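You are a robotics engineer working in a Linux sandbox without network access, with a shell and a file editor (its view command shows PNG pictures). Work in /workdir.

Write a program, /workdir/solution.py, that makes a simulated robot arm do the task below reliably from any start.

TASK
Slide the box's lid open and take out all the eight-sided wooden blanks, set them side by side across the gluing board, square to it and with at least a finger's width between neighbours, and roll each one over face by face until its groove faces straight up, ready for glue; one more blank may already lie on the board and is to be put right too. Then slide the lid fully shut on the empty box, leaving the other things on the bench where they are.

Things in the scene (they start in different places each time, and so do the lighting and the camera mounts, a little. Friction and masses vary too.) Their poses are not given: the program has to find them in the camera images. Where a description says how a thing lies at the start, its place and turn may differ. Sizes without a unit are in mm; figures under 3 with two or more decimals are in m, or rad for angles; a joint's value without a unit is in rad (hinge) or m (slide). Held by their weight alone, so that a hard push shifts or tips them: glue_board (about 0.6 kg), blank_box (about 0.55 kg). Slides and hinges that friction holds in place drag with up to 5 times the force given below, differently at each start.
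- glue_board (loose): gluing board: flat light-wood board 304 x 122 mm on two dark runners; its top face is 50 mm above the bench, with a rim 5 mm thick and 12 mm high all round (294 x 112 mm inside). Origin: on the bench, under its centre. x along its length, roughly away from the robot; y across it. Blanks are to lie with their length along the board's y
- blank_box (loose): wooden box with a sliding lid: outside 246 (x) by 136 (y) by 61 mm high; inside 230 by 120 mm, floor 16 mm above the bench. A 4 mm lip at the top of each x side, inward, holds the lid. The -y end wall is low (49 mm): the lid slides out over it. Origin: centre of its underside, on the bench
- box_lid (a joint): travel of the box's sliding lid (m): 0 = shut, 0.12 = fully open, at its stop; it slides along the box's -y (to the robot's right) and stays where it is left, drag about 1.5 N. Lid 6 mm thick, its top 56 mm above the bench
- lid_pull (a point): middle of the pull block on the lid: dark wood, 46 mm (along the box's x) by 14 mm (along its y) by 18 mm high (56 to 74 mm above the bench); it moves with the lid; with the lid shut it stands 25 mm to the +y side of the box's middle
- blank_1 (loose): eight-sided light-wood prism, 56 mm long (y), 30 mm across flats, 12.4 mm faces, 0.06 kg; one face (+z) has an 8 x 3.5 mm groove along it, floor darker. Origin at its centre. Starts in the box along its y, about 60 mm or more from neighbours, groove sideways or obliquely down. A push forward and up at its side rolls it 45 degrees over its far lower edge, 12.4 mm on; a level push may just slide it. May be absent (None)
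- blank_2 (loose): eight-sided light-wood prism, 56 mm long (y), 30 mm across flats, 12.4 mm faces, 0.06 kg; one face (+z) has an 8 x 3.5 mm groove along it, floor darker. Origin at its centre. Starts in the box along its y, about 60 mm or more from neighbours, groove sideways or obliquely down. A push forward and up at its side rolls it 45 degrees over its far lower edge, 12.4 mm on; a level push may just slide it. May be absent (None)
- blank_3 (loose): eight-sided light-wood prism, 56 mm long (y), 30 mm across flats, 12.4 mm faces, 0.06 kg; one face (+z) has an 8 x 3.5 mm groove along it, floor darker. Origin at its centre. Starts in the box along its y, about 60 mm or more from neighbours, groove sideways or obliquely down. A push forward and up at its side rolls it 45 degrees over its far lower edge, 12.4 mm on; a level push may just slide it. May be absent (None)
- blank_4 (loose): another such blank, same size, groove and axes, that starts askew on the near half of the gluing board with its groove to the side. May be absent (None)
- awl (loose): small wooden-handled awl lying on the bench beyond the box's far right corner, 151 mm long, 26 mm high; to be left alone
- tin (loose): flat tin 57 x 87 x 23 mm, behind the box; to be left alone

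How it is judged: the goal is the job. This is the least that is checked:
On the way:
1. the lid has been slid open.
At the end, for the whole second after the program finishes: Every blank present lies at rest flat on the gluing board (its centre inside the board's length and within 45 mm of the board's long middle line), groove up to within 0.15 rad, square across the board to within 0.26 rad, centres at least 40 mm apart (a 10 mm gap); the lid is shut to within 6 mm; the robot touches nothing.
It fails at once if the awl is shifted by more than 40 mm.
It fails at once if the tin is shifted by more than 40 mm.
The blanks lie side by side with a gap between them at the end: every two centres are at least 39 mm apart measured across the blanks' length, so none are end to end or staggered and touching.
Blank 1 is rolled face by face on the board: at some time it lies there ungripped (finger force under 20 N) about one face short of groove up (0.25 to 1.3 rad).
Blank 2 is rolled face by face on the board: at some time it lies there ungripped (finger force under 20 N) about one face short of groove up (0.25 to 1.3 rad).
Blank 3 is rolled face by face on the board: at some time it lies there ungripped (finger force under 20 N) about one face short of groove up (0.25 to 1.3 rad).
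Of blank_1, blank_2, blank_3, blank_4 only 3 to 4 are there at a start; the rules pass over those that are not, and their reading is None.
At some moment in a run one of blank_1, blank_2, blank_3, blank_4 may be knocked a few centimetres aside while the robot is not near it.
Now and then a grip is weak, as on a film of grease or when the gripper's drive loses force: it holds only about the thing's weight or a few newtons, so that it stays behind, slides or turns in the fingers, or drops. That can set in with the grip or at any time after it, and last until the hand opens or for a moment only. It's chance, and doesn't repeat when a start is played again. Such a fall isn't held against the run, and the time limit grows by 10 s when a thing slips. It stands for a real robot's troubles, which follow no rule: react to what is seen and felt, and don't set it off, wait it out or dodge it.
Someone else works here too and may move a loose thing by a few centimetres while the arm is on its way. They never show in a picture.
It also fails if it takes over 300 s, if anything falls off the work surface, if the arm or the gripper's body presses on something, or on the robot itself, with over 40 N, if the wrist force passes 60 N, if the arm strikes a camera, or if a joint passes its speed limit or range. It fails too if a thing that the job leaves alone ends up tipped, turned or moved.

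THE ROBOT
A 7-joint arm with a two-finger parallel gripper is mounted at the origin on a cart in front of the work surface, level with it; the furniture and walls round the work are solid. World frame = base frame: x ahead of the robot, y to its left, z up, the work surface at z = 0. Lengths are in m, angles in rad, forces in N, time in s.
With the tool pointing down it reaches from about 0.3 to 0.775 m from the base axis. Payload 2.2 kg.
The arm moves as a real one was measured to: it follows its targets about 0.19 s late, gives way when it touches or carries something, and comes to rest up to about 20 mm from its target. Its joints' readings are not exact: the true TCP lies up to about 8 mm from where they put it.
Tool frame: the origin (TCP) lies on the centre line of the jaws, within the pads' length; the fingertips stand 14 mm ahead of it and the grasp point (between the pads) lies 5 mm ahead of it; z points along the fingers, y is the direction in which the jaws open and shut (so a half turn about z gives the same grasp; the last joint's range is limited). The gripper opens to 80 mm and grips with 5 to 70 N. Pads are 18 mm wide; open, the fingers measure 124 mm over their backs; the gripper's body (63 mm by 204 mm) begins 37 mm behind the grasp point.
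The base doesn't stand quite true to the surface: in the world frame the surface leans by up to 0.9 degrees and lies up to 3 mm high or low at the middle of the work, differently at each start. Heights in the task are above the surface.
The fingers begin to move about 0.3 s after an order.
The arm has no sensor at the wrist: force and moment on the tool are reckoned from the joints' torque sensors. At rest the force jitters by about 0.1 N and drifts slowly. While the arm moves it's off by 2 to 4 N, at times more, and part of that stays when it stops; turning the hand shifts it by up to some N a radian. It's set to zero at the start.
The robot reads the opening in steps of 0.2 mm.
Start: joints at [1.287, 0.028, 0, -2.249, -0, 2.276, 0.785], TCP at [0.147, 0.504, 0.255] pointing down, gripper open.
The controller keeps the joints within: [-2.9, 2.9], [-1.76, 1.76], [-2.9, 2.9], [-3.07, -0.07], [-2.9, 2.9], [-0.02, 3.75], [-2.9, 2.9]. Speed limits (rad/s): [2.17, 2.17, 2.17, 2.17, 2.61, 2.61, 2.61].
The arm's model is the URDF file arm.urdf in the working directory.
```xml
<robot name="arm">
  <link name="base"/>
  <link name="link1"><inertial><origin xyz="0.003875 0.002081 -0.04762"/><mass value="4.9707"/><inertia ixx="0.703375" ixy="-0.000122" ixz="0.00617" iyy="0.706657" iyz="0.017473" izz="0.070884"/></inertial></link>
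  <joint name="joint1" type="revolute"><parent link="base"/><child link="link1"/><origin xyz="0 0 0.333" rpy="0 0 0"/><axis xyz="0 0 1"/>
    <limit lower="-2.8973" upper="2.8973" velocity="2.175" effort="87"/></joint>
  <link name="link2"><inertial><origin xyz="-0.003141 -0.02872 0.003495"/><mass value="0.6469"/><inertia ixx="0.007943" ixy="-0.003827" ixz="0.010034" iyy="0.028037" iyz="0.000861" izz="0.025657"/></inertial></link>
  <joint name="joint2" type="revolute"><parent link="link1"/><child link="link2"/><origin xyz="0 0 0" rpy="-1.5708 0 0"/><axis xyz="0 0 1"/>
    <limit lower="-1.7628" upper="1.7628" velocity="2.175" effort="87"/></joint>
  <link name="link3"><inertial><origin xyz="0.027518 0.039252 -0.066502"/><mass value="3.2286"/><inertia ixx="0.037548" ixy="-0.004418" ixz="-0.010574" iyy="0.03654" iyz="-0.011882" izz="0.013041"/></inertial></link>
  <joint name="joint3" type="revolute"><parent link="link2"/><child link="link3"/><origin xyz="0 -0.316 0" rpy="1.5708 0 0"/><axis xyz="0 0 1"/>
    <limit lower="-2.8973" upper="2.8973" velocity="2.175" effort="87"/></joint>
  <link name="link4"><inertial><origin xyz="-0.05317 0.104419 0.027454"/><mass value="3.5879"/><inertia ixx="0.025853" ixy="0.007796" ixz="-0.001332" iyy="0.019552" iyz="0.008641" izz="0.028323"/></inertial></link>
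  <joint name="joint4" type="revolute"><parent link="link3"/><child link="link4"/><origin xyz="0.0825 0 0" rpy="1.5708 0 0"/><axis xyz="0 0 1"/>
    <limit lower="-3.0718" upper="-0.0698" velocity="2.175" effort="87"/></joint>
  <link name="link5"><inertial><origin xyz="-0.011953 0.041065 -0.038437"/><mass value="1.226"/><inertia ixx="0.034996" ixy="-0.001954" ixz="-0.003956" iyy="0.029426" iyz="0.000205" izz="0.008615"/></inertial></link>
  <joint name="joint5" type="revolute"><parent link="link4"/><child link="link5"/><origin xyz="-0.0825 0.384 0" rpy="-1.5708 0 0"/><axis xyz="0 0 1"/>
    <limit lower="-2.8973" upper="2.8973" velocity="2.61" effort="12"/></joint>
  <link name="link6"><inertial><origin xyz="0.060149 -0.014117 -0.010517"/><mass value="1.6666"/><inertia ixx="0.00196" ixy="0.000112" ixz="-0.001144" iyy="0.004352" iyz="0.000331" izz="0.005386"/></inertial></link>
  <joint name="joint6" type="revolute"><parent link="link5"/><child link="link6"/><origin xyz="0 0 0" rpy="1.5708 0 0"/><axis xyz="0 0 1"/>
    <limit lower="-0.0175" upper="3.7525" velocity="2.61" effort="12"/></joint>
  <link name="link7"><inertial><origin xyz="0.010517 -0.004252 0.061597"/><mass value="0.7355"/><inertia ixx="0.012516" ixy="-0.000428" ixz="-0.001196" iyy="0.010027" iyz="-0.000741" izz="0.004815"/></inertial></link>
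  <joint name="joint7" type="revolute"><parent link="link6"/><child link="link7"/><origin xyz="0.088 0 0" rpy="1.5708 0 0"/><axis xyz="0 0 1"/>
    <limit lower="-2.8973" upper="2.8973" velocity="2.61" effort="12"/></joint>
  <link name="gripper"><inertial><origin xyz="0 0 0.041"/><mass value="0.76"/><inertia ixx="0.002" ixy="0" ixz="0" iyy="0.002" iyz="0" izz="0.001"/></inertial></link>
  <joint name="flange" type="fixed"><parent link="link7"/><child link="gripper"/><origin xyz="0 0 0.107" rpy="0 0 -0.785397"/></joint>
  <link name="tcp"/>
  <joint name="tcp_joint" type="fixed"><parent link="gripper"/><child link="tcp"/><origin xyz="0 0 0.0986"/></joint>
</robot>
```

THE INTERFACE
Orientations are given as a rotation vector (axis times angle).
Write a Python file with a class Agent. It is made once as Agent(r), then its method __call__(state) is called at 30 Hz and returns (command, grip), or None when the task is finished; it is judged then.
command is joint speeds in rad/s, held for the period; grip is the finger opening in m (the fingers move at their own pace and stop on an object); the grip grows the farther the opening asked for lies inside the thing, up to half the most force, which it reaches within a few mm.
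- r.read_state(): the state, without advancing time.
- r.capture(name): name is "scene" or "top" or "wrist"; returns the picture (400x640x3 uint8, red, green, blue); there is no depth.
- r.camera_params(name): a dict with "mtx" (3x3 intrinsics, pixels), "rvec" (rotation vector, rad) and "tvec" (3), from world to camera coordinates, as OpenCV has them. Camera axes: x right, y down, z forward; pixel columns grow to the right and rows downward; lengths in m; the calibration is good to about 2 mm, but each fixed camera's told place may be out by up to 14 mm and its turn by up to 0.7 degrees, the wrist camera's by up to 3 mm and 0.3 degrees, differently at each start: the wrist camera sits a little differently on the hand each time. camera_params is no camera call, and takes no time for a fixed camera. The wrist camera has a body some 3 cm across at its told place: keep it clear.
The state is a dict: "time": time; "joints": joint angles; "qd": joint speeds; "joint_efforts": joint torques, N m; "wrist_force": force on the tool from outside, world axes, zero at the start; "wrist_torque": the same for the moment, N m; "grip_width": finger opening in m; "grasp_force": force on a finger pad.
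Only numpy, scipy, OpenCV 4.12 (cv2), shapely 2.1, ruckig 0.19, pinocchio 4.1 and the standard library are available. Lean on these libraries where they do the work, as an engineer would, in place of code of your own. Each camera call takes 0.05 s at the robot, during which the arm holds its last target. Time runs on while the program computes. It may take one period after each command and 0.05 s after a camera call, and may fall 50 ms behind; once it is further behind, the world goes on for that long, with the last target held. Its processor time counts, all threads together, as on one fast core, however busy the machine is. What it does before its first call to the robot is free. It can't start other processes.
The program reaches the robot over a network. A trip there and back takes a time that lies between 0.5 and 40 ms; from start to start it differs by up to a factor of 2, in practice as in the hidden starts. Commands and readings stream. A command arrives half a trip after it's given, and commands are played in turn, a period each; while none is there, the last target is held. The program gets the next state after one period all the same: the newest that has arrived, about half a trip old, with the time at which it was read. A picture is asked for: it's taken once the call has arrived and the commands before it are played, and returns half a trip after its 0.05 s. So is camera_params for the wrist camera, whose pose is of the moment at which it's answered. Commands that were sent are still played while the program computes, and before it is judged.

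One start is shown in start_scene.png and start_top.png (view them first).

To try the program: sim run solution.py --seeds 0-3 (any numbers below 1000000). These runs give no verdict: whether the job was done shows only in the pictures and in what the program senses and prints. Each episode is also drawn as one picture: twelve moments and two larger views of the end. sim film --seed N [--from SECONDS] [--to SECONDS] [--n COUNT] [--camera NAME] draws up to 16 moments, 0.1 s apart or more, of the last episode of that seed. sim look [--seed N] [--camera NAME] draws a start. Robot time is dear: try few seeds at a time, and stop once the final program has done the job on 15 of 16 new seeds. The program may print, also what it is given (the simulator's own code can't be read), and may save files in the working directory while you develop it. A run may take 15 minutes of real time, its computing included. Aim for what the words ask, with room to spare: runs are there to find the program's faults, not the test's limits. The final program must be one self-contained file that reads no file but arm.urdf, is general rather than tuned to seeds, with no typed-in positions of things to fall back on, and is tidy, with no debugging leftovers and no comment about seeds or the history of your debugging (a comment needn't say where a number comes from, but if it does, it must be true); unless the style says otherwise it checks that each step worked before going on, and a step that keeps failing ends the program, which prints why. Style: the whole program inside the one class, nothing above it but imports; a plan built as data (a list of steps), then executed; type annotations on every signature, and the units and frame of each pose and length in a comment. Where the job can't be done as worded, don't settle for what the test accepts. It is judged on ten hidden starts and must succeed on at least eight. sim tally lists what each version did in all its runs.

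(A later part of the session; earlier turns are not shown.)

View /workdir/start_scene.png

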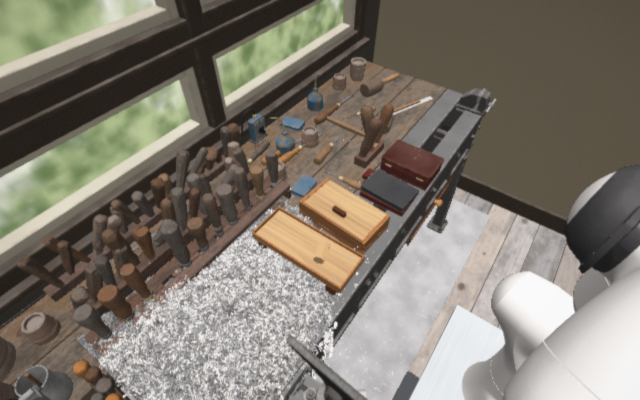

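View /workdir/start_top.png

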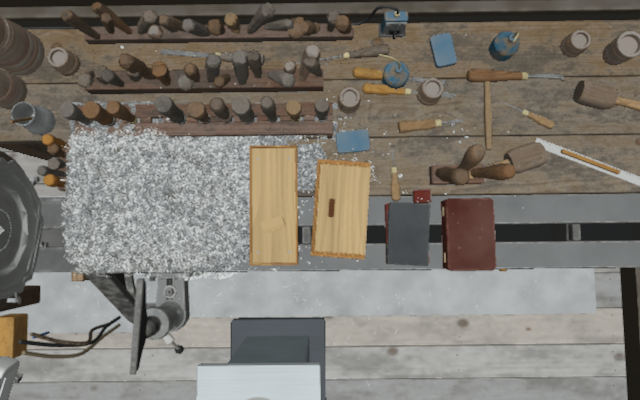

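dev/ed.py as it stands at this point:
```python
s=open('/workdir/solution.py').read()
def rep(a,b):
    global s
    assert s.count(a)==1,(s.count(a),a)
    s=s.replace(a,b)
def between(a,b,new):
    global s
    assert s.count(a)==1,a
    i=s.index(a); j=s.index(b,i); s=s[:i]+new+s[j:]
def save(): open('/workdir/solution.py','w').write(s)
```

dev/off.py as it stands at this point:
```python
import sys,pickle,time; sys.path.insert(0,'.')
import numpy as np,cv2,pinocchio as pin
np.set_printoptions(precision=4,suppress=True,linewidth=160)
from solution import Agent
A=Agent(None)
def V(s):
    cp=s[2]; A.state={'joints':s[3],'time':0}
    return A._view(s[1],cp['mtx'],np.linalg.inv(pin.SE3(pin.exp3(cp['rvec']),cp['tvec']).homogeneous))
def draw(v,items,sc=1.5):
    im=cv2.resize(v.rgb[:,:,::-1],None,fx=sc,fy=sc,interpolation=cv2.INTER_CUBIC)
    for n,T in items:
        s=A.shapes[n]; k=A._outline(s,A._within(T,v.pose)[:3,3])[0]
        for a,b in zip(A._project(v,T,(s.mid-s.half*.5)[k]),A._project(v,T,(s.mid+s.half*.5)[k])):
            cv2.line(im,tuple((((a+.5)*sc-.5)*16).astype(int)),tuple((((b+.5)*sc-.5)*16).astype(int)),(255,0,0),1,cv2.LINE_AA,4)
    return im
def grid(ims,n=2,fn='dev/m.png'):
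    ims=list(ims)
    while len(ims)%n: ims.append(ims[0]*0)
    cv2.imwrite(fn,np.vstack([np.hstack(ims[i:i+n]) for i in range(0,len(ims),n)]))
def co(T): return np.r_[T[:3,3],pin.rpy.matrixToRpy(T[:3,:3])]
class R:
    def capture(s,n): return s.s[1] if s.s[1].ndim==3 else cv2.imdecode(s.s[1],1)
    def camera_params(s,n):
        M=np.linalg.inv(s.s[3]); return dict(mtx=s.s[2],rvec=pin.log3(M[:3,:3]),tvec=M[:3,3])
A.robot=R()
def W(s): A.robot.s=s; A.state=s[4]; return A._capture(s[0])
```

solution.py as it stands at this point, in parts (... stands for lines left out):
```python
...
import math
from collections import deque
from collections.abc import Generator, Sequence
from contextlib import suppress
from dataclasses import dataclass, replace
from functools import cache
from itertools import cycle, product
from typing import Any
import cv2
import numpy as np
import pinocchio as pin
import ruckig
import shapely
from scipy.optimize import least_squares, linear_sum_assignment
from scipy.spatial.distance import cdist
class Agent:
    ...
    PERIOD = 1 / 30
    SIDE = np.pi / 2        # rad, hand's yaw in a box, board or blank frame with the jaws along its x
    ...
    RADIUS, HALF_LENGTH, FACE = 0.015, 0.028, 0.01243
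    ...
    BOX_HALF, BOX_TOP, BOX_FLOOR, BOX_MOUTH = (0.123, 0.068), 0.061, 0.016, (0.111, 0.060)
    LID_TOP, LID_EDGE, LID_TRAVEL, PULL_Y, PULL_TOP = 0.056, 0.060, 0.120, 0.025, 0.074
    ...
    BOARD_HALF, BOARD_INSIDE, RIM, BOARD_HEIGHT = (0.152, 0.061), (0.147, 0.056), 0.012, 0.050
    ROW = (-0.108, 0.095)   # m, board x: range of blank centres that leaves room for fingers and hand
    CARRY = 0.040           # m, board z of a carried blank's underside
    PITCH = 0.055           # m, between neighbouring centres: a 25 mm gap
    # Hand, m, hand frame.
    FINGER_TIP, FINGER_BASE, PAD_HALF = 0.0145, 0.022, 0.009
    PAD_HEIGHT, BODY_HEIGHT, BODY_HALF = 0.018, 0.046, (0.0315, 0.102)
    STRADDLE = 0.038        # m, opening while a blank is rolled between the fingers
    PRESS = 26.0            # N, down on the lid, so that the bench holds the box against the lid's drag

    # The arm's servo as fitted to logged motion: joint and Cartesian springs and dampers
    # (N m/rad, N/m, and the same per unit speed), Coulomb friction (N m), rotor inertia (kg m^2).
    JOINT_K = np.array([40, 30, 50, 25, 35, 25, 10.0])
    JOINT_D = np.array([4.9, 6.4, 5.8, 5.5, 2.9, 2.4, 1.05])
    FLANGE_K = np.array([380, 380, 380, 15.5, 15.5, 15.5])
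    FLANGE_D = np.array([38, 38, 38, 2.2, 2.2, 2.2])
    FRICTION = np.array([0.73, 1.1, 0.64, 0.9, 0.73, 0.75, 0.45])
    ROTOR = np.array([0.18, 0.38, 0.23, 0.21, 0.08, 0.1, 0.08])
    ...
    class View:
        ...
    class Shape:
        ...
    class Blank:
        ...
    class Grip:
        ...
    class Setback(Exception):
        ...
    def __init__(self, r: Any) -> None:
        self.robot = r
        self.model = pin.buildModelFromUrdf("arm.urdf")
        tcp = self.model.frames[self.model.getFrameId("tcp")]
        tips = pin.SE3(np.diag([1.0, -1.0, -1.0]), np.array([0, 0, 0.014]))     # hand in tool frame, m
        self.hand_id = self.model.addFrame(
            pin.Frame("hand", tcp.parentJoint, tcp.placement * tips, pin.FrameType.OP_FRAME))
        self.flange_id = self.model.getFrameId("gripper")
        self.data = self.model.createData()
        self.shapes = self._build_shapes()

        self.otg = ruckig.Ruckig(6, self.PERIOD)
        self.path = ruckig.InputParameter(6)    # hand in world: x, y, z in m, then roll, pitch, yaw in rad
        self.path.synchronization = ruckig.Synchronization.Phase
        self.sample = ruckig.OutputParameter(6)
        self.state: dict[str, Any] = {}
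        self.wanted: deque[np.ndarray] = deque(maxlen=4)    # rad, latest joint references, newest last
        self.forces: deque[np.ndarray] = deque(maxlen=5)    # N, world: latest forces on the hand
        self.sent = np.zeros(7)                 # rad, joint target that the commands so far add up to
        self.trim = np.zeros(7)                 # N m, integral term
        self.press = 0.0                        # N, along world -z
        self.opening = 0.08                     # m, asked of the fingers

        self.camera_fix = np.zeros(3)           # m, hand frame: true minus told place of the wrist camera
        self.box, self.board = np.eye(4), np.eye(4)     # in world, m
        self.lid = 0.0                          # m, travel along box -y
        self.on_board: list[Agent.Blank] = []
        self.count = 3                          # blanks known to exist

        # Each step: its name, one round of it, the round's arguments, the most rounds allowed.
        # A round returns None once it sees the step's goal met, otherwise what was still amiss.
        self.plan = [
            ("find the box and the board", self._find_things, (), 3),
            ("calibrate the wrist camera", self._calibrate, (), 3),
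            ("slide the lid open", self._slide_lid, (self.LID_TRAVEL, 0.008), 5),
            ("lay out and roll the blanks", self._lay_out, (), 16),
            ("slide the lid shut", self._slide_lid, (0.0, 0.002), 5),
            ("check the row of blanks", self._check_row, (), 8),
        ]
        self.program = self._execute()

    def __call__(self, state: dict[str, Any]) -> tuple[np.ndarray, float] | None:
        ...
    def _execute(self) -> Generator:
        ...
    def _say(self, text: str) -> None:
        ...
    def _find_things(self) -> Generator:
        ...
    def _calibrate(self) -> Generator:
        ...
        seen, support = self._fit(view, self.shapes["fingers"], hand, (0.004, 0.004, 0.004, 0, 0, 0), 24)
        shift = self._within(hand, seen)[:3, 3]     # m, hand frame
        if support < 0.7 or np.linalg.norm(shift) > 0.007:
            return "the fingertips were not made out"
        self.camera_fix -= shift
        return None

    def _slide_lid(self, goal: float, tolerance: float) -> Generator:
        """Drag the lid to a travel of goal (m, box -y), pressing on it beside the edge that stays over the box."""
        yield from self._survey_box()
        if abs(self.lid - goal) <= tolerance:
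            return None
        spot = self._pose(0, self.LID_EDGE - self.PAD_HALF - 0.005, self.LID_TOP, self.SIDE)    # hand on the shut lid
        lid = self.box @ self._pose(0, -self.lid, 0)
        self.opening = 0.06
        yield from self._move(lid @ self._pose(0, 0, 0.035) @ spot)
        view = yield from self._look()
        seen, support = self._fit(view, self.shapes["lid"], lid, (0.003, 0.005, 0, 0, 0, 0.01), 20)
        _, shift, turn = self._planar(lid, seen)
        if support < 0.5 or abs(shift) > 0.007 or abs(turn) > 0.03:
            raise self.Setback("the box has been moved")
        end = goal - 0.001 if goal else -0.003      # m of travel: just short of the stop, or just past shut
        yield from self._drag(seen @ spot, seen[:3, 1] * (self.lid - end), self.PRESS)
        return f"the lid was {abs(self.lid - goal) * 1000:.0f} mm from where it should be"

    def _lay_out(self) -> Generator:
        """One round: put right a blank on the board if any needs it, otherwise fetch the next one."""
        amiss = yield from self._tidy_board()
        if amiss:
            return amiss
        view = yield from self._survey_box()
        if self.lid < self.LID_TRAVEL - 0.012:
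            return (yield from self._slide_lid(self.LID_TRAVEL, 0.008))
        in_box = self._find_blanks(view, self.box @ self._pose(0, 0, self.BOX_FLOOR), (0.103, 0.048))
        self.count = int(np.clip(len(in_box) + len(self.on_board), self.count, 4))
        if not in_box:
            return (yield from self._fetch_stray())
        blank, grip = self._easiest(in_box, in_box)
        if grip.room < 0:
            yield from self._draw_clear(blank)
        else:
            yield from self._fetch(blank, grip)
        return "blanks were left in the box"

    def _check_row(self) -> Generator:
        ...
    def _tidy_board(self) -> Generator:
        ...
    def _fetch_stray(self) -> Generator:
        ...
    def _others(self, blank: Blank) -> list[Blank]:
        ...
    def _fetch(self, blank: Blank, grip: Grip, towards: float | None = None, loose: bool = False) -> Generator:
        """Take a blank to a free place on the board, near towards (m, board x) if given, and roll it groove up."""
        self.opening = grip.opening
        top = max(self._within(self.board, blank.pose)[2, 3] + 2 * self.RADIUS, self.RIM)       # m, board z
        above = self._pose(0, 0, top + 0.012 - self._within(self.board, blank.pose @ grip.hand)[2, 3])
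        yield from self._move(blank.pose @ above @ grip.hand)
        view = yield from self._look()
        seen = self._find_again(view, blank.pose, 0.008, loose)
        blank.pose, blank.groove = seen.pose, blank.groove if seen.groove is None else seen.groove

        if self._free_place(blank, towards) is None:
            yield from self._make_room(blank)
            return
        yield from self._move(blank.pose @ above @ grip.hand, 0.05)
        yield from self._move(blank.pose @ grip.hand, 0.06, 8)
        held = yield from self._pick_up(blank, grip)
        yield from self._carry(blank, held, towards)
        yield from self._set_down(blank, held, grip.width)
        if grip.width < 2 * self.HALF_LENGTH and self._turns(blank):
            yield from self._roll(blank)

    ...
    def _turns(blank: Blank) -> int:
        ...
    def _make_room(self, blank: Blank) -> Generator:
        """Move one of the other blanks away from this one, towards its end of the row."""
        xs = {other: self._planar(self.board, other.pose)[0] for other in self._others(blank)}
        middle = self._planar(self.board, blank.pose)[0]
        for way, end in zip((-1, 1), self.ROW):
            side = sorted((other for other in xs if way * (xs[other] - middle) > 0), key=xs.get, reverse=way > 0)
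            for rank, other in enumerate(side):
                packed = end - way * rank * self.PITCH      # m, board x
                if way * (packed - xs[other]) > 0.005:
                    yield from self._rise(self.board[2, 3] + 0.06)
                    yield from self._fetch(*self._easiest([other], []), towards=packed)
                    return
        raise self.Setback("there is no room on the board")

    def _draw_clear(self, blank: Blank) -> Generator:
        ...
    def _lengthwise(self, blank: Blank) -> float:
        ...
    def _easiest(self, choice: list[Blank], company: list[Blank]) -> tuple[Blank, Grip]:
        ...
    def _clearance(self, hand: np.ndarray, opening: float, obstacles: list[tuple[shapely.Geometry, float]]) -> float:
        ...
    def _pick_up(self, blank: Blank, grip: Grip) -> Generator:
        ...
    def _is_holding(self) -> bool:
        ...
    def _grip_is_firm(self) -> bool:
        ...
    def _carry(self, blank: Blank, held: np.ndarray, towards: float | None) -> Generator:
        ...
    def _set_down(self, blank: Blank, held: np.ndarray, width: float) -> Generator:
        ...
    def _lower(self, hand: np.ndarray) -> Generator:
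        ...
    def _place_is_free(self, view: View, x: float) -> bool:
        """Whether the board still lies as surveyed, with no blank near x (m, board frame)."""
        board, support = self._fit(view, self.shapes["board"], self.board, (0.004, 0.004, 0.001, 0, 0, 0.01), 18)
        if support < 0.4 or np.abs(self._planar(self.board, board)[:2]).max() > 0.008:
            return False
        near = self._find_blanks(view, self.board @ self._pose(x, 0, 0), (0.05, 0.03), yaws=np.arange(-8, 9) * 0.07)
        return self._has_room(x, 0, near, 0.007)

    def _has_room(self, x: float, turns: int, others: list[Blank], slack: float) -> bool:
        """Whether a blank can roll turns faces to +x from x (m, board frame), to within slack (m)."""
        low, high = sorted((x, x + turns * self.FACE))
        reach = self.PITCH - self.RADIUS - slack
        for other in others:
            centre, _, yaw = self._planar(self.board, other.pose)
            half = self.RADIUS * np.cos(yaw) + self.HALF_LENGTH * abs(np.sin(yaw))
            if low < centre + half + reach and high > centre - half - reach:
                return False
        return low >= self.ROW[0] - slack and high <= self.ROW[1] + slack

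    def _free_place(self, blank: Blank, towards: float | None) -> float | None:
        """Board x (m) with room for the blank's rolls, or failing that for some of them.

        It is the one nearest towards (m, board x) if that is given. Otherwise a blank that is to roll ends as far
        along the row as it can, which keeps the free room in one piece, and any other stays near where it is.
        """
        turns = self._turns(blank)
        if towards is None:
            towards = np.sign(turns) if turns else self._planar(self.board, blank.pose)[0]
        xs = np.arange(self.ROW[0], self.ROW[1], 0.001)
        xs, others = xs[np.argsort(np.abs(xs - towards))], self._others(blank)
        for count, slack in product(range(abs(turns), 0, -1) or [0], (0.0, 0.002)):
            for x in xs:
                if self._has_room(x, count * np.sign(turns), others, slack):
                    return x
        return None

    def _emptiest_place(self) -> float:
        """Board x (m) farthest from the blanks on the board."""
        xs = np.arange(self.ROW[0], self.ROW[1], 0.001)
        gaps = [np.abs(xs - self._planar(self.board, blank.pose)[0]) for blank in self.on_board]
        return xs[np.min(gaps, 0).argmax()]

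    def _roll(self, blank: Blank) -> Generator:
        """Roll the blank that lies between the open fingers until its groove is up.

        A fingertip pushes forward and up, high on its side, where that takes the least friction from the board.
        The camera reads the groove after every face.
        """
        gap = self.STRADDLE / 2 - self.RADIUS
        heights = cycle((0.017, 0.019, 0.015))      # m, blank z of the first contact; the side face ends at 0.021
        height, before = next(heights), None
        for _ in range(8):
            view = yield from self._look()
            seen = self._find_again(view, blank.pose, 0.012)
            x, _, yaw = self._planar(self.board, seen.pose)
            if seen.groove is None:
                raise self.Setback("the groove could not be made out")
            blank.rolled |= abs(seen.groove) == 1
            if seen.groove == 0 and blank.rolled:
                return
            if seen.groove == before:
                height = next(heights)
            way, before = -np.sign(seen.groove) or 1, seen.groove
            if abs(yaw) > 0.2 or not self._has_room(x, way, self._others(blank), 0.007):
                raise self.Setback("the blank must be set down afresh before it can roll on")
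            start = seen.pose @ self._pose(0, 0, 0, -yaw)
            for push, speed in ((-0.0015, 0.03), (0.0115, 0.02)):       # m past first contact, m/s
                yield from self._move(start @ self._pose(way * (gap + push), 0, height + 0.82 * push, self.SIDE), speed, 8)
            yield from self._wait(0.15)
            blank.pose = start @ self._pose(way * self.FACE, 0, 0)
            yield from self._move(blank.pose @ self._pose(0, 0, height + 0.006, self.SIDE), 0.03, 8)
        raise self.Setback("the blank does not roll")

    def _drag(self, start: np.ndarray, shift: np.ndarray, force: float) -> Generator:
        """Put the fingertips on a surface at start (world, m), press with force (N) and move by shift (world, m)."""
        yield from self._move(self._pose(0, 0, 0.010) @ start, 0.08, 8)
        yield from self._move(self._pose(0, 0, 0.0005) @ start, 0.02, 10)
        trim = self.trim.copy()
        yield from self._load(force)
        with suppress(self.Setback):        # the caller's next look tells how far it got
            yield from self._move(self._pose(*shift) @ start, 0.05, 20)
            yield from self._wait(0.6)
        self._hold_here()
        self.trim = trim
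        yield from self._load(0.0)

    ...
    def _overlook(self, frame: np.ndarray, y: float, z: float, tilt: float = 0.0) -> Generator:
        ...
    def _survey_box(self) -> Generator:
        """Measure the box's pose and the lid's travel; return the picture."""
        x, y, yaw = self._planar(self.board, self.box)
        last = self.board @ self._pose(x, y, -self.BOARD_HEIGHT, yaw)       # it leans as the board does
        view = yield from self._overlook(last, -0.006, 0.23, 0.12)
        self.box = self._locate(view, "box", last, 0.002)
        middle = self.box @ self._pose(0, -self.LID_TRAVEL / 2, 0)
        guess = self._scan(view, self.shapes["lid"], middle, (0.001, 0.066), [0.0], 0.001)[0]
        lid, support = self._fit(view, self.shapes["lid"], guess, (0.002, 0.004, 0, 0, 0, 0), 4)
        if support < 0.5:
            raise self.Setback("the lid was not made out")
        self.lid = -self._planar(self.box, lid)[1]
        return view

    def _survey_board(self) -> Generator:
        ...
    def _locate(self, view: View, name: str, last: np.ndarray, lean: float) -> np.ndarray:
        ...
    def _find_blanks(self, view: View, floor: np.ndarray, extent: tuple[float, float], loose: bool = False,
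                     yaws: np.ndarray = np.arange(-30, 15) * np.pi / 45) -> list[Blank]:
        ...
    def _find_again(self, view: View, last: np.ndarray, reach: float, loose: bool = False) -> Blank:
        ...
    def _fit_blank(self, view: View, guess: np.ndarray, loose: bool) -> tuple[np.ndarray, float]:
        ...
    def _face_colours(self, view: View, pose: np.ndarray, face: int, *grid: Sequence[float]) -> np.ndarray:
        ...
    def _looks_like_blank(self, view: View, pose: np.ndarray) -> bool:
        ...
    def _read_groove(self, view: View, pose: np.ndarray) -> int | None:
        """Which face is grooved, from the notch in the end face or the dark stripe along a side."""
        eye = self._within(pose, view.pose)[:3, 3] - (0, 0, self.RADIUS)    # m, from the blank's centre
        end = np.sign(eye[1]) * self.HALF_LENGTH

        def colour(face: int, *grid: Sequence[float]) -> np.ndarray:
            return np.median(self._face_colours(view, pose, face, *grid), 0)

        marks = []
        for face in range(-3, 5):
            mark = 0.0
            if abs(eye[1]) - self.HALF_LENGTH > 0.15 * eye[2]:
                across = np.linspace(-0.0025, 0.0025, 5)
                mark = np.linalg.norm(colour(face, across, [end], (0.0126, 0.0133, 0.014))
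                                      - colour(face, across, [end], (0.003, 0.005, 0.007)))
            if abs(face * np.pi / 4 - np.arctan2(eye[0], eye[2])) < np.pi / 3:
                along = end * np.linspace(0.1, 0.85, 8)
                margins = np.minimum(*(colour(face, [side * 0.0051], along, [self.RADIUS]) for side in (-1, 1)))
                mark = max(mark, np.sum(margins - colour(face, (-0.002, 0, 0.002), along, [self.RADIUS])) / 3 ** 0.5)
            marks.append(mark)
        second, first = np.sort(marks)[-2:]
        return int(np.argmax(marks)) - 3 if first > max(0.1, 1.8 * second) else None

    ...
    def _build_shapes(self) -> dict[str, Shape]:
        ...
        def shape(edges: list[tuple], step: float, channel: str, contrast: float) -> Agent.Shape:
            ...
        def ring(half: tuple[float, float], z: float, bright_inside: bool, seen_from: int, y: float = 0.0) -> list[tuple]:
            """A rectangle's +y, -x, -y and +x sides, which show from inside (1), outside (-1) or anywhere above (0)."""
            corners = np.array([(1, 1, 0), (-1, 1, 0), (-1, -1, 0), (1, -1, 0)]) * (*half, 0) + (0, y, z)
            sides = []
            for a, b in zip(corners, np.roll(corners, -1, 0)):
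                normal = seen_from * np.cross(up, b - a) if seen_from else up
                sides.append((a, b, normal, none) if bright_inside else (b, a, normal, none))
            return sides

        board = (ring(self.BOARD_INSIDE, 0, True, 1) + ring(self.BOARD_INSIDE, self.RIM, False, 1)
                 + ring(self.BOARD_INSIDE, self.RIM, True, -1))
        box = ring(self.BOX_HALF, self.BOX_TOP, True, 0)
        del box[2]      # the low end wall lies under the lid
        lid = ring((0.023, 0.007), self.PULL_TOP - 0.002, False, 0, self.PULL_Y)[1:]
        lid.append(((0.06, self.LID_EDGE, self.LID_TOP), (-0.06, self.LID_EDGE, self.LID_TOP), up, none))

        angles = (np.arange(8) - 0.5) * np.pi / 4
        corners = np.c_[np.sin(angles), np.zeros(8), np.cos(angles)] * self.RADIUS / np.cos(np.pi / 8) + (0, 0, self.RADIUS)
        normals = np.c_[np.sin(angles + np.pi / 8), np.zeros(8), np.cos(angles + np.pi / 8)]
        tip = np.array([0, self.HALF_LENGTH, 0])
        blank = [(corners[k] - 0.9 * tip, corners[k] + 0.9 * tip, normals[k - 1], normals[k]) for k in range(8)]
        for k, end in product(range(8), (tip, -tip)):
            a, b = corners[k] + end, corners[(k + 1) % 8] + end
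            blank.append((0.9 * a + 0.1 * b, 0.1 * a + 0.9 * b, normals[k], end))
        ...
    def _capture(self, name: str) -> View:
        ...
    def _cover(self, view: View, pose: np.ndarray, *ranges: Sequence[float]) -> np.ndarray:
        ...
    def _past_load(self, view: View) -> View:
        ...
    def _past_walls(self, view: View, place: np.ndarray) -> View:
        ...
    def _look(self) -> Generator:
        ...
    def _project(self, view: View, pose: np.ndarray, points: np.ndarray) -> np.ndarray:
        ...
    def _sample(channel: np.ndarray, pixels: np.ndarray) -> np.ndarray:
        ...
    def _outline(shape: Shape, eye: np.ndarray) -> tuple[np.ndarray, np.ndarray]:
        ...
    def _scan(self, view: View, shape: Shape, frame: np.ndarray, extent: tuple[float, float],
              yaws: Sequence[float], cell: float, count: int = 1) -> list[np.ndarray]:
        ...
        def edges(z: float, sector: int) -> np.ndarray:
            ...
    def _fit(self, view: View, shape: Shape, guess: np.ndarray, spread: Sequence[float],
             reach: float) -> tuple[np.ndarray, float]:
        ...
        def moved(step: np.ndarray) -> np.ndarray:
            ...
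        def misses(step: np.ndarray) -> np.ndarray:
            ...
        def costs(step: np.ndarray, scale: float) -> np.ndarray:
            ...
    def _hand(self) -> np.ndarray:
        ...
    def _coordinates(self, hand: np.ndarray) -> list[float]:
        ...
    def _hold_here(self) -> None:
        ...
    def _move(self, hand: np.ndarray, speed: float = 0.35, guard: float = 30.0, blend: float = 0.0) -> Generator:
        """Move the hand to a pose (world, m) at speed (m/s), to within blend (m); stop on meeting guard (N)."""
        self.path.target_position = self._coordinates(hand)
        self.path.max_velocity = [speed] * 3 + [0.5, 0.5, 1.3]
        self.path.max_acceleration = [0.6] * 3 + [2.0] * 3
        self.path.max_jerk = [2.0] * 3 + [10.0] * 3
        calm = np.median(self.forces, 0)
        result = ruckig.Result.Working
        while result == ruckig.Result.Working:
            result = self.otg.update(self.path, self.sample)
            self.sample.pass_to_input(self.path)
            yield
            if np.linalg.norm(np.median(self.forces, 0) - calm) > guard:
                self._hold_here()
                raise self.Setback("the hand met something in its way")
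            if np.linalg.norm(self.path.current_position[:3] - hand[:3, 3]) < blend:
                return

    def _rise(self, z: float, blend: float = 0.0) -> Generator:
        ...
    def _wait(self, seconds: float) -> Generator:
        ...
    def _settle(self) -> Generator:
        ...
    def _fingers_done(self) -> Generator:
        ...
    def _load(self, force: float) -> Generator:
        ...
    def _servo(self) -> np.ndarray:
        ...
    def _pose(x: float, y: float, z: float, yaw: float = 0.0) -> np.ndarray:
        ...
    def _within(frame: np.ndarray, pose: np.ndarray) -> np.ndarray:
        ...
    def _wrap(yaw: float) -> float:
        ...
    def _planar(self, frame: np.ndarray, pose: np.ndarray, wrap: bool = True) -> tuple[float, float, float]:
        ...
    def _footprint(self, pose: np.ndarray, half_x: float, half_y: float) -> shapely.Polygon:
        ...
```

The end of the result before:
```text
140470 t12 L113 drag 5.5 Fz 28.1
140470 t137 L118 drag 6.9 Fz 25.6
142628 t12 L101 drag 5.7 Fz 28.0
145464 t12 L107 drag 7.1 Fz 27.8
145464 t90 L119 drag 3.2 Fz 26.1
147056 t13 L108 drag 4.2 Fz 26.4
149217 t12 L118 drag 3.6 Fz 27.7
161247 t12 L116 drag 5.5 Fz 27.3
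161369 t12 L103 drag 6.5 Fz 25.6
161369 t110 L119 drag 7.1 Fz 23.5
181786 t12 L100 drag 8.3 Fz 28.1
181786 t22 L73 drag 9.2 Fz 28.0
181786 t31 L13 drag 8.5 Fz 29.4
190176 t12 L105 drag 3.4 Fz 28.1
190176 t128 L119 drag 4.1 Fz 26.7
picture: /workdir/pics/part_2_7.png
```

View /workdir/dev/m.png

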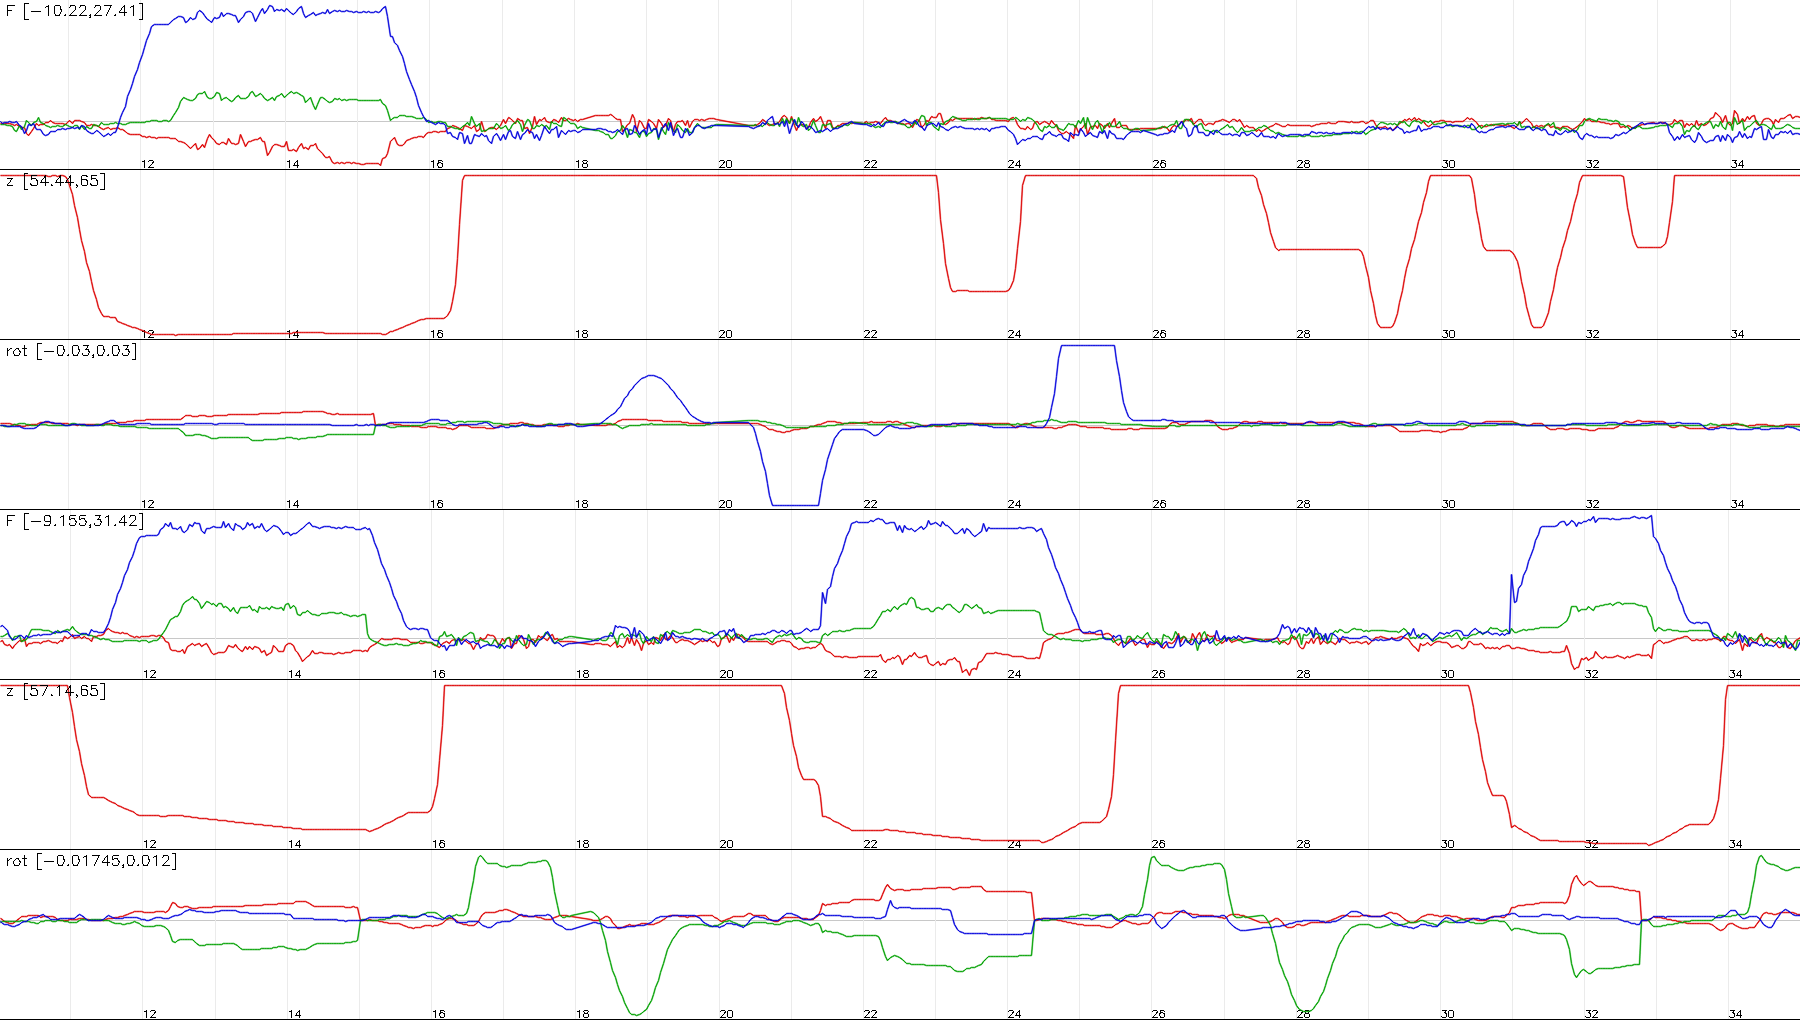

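```bash
cd /workdir; cat > dev/e8.py <<'E'
from ed import *
rep("normals[k], end))","normals[k], end / self.HALF_LENGTH))")
rep('''    PRESS = 26.0            # N, down on the lid, so that the bench holds the box against the lid's drag
''','''    PRESS = (32.0, 45.0)    # N, usual and most, down on the lid so that the bench holds the box against its drag
''')
rep('''        self.on_board: list''','''        self.lid_press = self.PRESS[0]          # N
        self.lid_stroke = 0.012                 # m, kept short until the box is seen to stay put
        self.on_board: list''')
between('    def _slide_lid(','        spot = self._pose(0, self.LID_EDGE','''    def _slide_lid(self, goal: float, tolerance: float) -> Generator:
        """Drag the lid towards a travel of goal (m, box -y), pressing beside the edge that stays over the box."""
        yield from self._survey_box()
        if abs(self.lid - goal) <= tolerance:
            return None
''')
between('''        end = goal - 0.001''','    def _lay_out','''        end = goal - 0.001 if goal else -0.003      # m of travel: just short of the stop, or just past shut
        stroke, box = np.clip(self.lid - end, -self.lid_stroke, self.lid_stroke), self.box
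        yield from self._drag(seen @ spot, seen[:3, 1] * stroke, self.lid_press)
        yield from self._survey_box()
        if abs(self._planar(box, self.box)[1]) > 0.002 and self.lid_press < self.PRESS[1]:
            self.lid_press = self.PRESS[1]
        else:
            self.lid_stroke = 2 * self.LID_TRAVEL
        miss = abs(self.lid - goal)
        return None if miss <= tolerance else f"the lid stays {miss * 1000:.0f} mm from where it should be"

''')
rep("(self.LID_TRAVEL, 0.008), 5)","(self.LID_TRAVEL, 0.008), 7)")
rep("            return (yield from self._slide_lid(self.LID_TRAVEL, 0.008))\n",'''            return (yield from self._slide_lid(self.LID_TRAVEL, 0.008)) or "the lid had moved"\n''')
rep("@ start, 0.05, 20)","@ start, 0.04, 20)")
between("        x, y, yaw = self._planar(self.board, self.box)","        middle = self.box",'''        for _ in range(3):      # until it is seen from the right place, with the outside of its +y wall hidden
            x, y, yaw = self._planar(self.board, self.box)
            last = self.board @ self._pose(x, y, -self.BOARD_HEIGHT, yaw)       # it leans as the board does
            view = yield from self._overlook(last, -0.006, 0.23, 0.12)
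            self.box = self._locate(view, "box", last, 0.002)
            if abs(self._planar(last, self.box)[1]) < 0.007:
                break
''')
between('''        xs = {other: self._planar''','''        raise self.Setback("there is no room''','''        xs = {other: self._planar(self.board, other.pose)[0] for other in self._others(blank)}
        middle = self._planar(self.board, blank.pose)[0]
        for way, end in zip((-1, 1), self.ROW):
            packed = end        # m, board x
            for other in sorted((other for other in xs if way * (xs[other] - middle) > 0), key=xs.get, reverse=way > 0):
                place = self._free_place(other, packed)
                if place is not None and way * (place - xs[other]) > 0.007:
                    yield from self._rise(self.board[2, 3] + 0.06)
                    yield from self._fetch(*self._easiest([other], []), towards=packed)
                    return
                packed = xs[other] - way * self.PITCH
''')
rep("        if self._free_place(blank, towards) is None:\n            yield from self._make_room(blank)\n            return\n","        if towards is None and self._free_place(blank, None) is None:\n            yield from self._make_room(blank)\n            return\n")
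between("    def _has_room(","    def _free_place",'''    def _lack_of_room(self, x: float | np.ndarray, turns: int, others: list[Blank]) -> float | np.ndarray:
        """By how much (m) a blank that rolls turns faces to +x from x (m, board frame) gets too near others or the ends."""
        low, high = x + min(turns, 0) * self.FACE, x + max(turns, 0) * self.FACE
        lack = np.maximum(np.maximum(self.ROW[0] - low, high - self.ROW[1]), 0)
        for other in others:
            centre, _, yaw = self._planar(self.board, other.pose)
            reach = self.PITCH + self.RADIUS * (np.cos(yaw) - 1) + self.HALF_LENGTH * abs(np.sin(yaw))
            lack = np.maximum(lack, np.minimum(centre + reach - low, high - centre + reach))
        return lack

''')
between("        xs = np.arange(self.ROW[0], self.ROW[1], 0.001)\n        xs, others","    def _emptiest",'''        xs = np.arange(self.ROW[0], self.ROW[1] + 0.0005, 0.001)
        for count in range(abs(turns), 0, -1) or [0]:
            lack = self._lack_of_room(xs, count * np.sign(turns), self._others(blank))
            if lack.min() < 0.003:
                return xs[np.where(lack < 0.003, np.abs(xs - towards) + 3 * lack, np.inf).argmin()]
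        return None

''')
between("        xs = np.arange(self.ROW[0], self.ROW[1], 0.001)\n        gaps","    def _roll",'''        xs = np.arange(self.ROW[0], self.ROW[1], 0.001)
        return xs[self._lack_of_room(xs, 0, self.on_board).argmin()]

''')
rep("return self._has_room(x, 0, near, 0.007)","return self._lack_of_room(x, 0, near) < 0.007")
rep("not self._has_room(x, way, self._others(blank), 0.007)","self._lack_of_room(x, way, self._others(blank)) > 0.008")
rep('''        calm = np.median(self.forces, 0)
''','''        self.path.synchronization = ruckig.Synchronization.Phase
        calm = np.median(self.forces, 0)
''')
rep('''        self.path.synchronization = ruckig.Synchronization.Phase
        self.sample''','''        self.sample''')
rep('''            result = self.otg.update(self.path, self.sample)
''','''            try:
                result = self.otg.update(self.path, self.sample)
            except ruckig.RuckigError:      # the axes of a vanishingly short move cannot be synchronised
                self.path.synchronization = ruckig.Synchronization.No
                result = self.otg.update(self.path, self.sample)
''')
rep('''        result = ruckig.Result.Working
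        while''','''        if np.allclose(self.path.current_position, self.path.target_position, atol=1e-6):
            return
        result = ruckig.Result.Working
        while''')
save()
E
python dev/e8.py; for f in dev/r_*.pk; do mv $f dev/old/n_$(basename $f); done; rm dev/old/r_181786.pk dev/old/r_161247.pk; OMP_NUM_THREADS=1 python dev/t6.py dev/old/*r_*.pk | cut -c1-260; python -c "import ruckig; print(ruckig.Synchronization.No, ruckig.RuckigError)"
```

```text
dev/old/n_r_142628.pk t1.14
 1a:-2 6x:??? 7a:-2 8x:??? 12a:-2-3 14a:-2-3 16a:-3-2 18a:-3-2 20a:-3-2
 true [((0.81), 8, 0), ((0.81), 18, 0), ((0.81), 20, 0), ((0.84), 7, 0), ((0.85), 16, 4)] maxrank 4
 false [(0.0, 20), (0.0, 20), (0.0, 20), (0.0, 20)]
 close 9:-3/0.88 13:-3/0.88 15:-3/0.88 17:-3/0.88 19:-3/0.88 21:-3/0.88
dev/old/n_r_149217.pk t0.87
 1a:-2 6x:??? 7a:-2 13a:0 14x:??? 21a:00 22x:?? 29a:000 32a:000 33x:? 37a:000 38x:? 42a:000 43x:? 47a:000 48x:? 52a:000 53x:? 57a:000 58x:? 62a:000 63x:? 67a:000 68x:? 72a:000 73x:? 77a:000 78x:? 82a:000
 true [((0.81), 29, 0), ((0.81), 42, 0), ((0.82), 6, 0), ((0.82), 21, 0), ((0.82), 32, 0)] maxrank 1
 false [((0.35), 21), ((0.41), 13), ((0.41), 13), ((0.47), 21)]
 close 18:-2/0.88
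dev/old/n_r_161247.pk t0.94
 1a:-2 6x:?? 7a:-2
 true [((0.86), 6, 0), ((0.91), 6, 0), ((0.97), 7, 0), ((1.0), 1, 0)] maxrank 0
 false [(0.0, 7), (0.0, 7), (0.0, 7), (0.0, 7)]
 close 
dev/old/n_r_181786.pk t1.14
 1a:-2 8x:??? 10x:??? 11a:-2 16a:-1 20a:-1 24a:-1 28a:-1 32a:-1
 true [((0.83), 20, 0), ((0.83), 24, 0), ((0.83), 28, 0), ((0.83), 32, 0), ((0.84), 8, 0)] maxrank 0
 false [(0.0, 32), (0.0, 32), (0.0, 32), (0.0, 32)]
 close 15:None/1.00 17:None/1.00 19:None/1.00 21:None/1.00 23:None/1.00 25:None/1.00 27:None/1.00 29:None/1.00 31:None/1.00 33:None/1.00 35:None/1.00
dev/old/r_140470.pk t1.03
 1a:-2 6x:??? 7a:-2 13a:0 14x:??? 20a:00 21x:?? 28a:000 31a:000 32x:? 36a:000 37x:? 41a:000 42x:? 49a:0000 50x: 51x: 54a:0000
 true [((0.79), 37, 0), ((0.81), 28, 5), ((0.83), 54, 1), ((0.84), 6, 0), ((0.85), 21, 0)] maxrank 5
 false [((0.46), 13), ((0.46), 36), ((0.46), 36), ((0.47), 36)]
 close 
dev/old/r_142628.pk t0.78
 1a:-2 6x:??? 7a:-2 8x:??? 13a:-2? 14x:?? 17a:-2? 18x:?? 21a:?-2 22x:?? 25a:?-2 26x:??
 true [((0.78), 6, 0), ((0.81), 22, 0), ((0.86), 8, 0), ((0.86), 8, 0), ((0.86), 14, 0)] maxrank 1
 false [(0.0, 26), (0.0, 26), (0.0, 26), (0.0, 26)]
 close 
dev/old/r_145464.pk t1.18
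 1a:-2 6x:?? 7a:? 13a:0 14x:?? 20a:00 21x:? 23a:00 24x:? 31a:000 32x: 33x: 36a:000
 true [((0.84), 36, 0), ((0.87), 13, 0), ((0.87), 31, 0), ((0.88), 6, 0), ((0.88), 14, 0)] maxrank 0
 false [(0.0, 33), (0.0, 33), (0.0, 36), (0.0, 36)]
 close 22:None/1.00
dev/old/r_147056.pk t1.07
 1a:-2 6x:??? 7a:-2 13a:0 14x:??? 21a:00 22x:?? 29a:000 30x:? 32a:000 33x:? 39a:0000 40x: 43a:0000 44x: 46a:0000 47x: 50a:0000 51x: 53a:0000 54x: 57a:0000 58x:
 true [((0.83), 46, 1), ((0.83), 53, 1), ((0.87), 29, 0), ((0.87), 32, 0), ((0.87), 39, 0)] maxrank 1
 false [((0.47), 21), ((0.47), 39), ((0.5), 13), ((0.53), 29)]
 close 31:None/0.91 42:FAIL/0.53 45:FAIL/0.50 49:FAIL/0.40 52:FAIL/0.00 56:FAIL/0.00 60:FAIL/0.00
dev/old/r_149217.pk t1.18
 1a:-2 6x:??? 7a:-2 8x:??? 10a:-2 11x:??? 15a:-2-3 22a:0-2 23x:?? 28a:-20 33a:1-2
 true [((0.78), 23, 0), ((0.79), 6, 0), ((0.81), 6, 0), ((0.83), 11, 0), ((0.83), 28, 0)] maxrank 0
 false [(0.0, 33), (0.0, 33), (0.0, 33), (0.0, 33)]
 close 16:-3/0.88
dev/old/r_161369.pk t0.75
 1a:? 6x:??? 7a:? 13a:0 14x:??? 21a:00 24a:00 25x:?? 31a:000 32x:? 39a:0000 40x: 41x: 44a:0000
 true [((0.83), 21, 0), ((0.83), 24, 0), ((0.83), 31, 0), ((0.83), 44, 0), ((0.84), 6, 0)] maxrank 2
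 false [(0.0, 41), (0.0, 41), (0.0, 44), ((0.31), 21)]
 close 
dev/old/r_190176.pk t1.16
 1a:-2 6x:??? 7a:? 13a:0 14x:??? 21a:00 22x:?? 29a:000 30x:? 32a:000 33x:? 35a:000 36x:? 38a:000 39x:? 44a:00?0 49a:0000 50x: 51x: 54a:0000
 true [((0.81), 6, 0), ((0.81), 30, 0), ((0.81), 54, 0), ((0.82), 21, 0), ((0.82), 44, 0)] maxrank 5
 false [((0.38), 32), ((0.38), 49), ((0.44), 13), ((0.48), 21)]
 close 45:None/1.00
Traceback (most recent call last):
  File "<string>", line 1, in <module>
    import ruckig; print(ruckig.Synchronization.No, ruckig.RuckigError)
    ^^^^^^^^^^^^^
ImportError: libstdc++.so.6: cannot open shared object file: No such file or directory
```

```bash
cd /workdir; python -c "import cv2,pinocchio,ruckig; print(ruckig.Synchronization.No, ruckig.RuckigError)"; cat > dev/e9.py <<'E'
from ed import *
rep('''                mark = max(mark, np.sum(margins - colour(face, (-0.002, 0, 0.002), along, [self.RADIUS])) / 3 ** 0.5)
''','''                for across in np.linspace(-0.003, 0.003, 5):
                    mark = max(mark, np.sum(margins - colour(face, [across], along, [self.RADIUS])) / 3 ** 0.5)
''')
save()
E
python dev/e9.py; cat > dev/t8.py <<'E'
from off import *
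import solution,builtins
src=open('solution.py').read().replace("        second, first = np.sort(marks)[-2:]\n","        second, first = np.sort(marks)[-2:]\n        self.marks=marks\n")
ns={'__name__':'__main__'}; exec(src,ns); import off; B=ns['Agent'](A.robot); off.A=B; A=B
def job(fn):
  log,sh,ev=pickle.load(open(fn,'rb')); out=[]; A.opening=.08
  for i,s in enumerate(sh):
    if not s[5]: continue
    v=W(s); tk=[]
    for n,T,su in sorted(s[5],key=lambda x:-x[2]):
        if n in('box','board') and su>.8: setattr(A,n,T)
    for n,T,su in sorted(s[5],key=lambda x:-x[2]):
        if n!='blank' or su<.6 or any(np.linalg.norm(T[:3,3]-k)<.025 for k in tk) or (s[5][0][0]=='box'): continue
        T,su=A._fit_blank(A._past_walls(v,T),T,False)
        if su<.7: continue
        tk.append(T[:3,3]); g=A._read_groove(v,T); m=np.sort(A.marks); out.append((m[-1]/max(m[-2],1e-3),fn[-11:-3],i,s[5][0][0],g,np.round(A.marks,2)))
  return out
from multiprocessing import Pool
o=sorted([x for r in Pool(4).map(job,sys.argv[1:],1) for x in r],key=lambda x:x[0]); print(len(o),np.percentile([x[0] for x in o],[10,25,50]))
for x in o[:28]: print('%.2f'%x[0],*x[1:])
E
OMP_NUM_THREADS=1 python dev/t8.py dev/old/*r_*.pk
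```

```text
Synchronization.No <class 'ruckig.RuckigError'>
354 [2.8354 3.9586 6.6491]
0.00 r_145464 7 board None [0. 0. 0. 0. 0. 0. 0. 0.]
0.25 r_145464 22 blank None [0. 0. 0. 0. 0. 0. 0. 0.]
1.41 r_142628 15 blank None [0.15 0.05 0.24 0.3  0.27 0.09 0.43 0.15]
1.43 r_142628 9 blank None [0.38 0.01 0.2  0.26 0.23 0.05 0.11 0.08]
1.46 r_142628 23 blank None [0.13 0.03 0.22 0.3  0.29 0.08 0.43 0.17]
1.47 r_142628 19 blank None [0.15 0.08 0.24 0.29 0.27 0.09 0.42 0.16]
1.47 r_142628 27 blank None [0.16 0.08 0.26 0.29 0.26 0.07 0.42 0.16]
1.61 r_161369 7 board None [0.41 0.87 0.18 0.54 0.33 0.11 0.25 0.42]
1.66 r_161369 1 board None [0.42 0.89 0.25 0.54 0.29 0.07 0.29 0.45]
1.69 r_190176 7 board None [0.43 0.77 0.18 0.44 0.39 0.11 0.27 0.46]
1.73 r_149217 24 blank None [0.15 0.03 0.19 0.33 0.34 0.04 0.58 0.19]
1.83 r_190176 1 board -2 [0.41 0.82 0.16 0.42 0.45 0.12 0.25 0.45]
1.84 r_145464 1 board -2 [0.38 0.89 0.17 0.48 0.36 0.02 0.18 0.42]
1.99 r_142628 23 blank -3 [0.48 0.06 0.23 0.24 0.13 0.06 0.16 0.18]
2.03 r_142628 27 blank -3 [0.46 0.03 0.21 0.23 0.17 0.05 0.14 0.17]
2.20 r_142628 9 blank 2 [0.16 0.06 0.21 0.34 0.37 0.81 0.17 0.17]
2.24 r_142628 15 blank -3 [0.51 0.06 0.23 0.23 0.13 0.05 0.14 0.17]
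2.37 r_140470 38 blank 3 [0.07 0.08 0.03 0.04 0.01 0.03 0.18 0.04]
2.38 r_147056 7 board -2 [0.21 0.55 0.03 0.23 0.11 0.08 0.07 0.23]
2.38 r_190176 54 board 0 [0.27 0.12 0.28 1.21 0.13 0.13 0.42 0.51]
2.41 r_161369 21 board 0 [0.28 0.06 0.4  1.19 0.17 0.16 0.43 0.49]
2.54 r_190176 49 board 0 [0.23 0.11 0.29 1.21 0.11 0.13 0.41 0.48]
2.55 r_140470 22 blank -3 [0.14 0.05 0.03 0.02 0.01 0.02 0.01 0.02]
2.56 r_190176 44 board 0 [0.25 0.11 0.29 1.21 0.1  0.11 0.37 0.47]
2.56 r_142628 19 blank -3 [0.53 0.07 0.21 0.2  0.13 0.05 0.16 0.19]
2.62 r_161369 39 board 0 [0.28 0.05 0.25 1.17 0.09 0.04 0.29 0.45]
2.63 r_161369 44 board 0 [0.21 0.06 0.33 1.2  0.08 0.09 0.3  0.46]
2.67 r_149217 15 board -3 [1.06 0.01 0.25 0.3  0.14 0.07 0.32 0.4 ]
numpy/_core/fromnumeric.py:3860: RuntimeWarning: Mean of empty slice.
  return _methods._mean(a, axis=axis, dtype=dtype,
numpy/_core/_methods.py:136: RuntimeWarning: invalid value encountered in divide
  ret = um.true_divide(
numpy/_core/fromnumeric.py:3860: RuntimeWarning: Mean of empty slice.
  return _methods._mean(a, axis=axis, dtype=dtype,
numpy/_core/_methods.py:136: RuntimeWarning: invalid value encountered in divide
  ret = um.true_divide(
numpy/_core/fromnumeric.py:3860: RuntimeWarning: Mean of empty slice.
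  return _methods._mean(a, axis=axis, dtype=dtype,
numpy/_core/_methods.py:136: RuntimeWarning: invalid value encountered in divide
  ret = um.true_divide(
```

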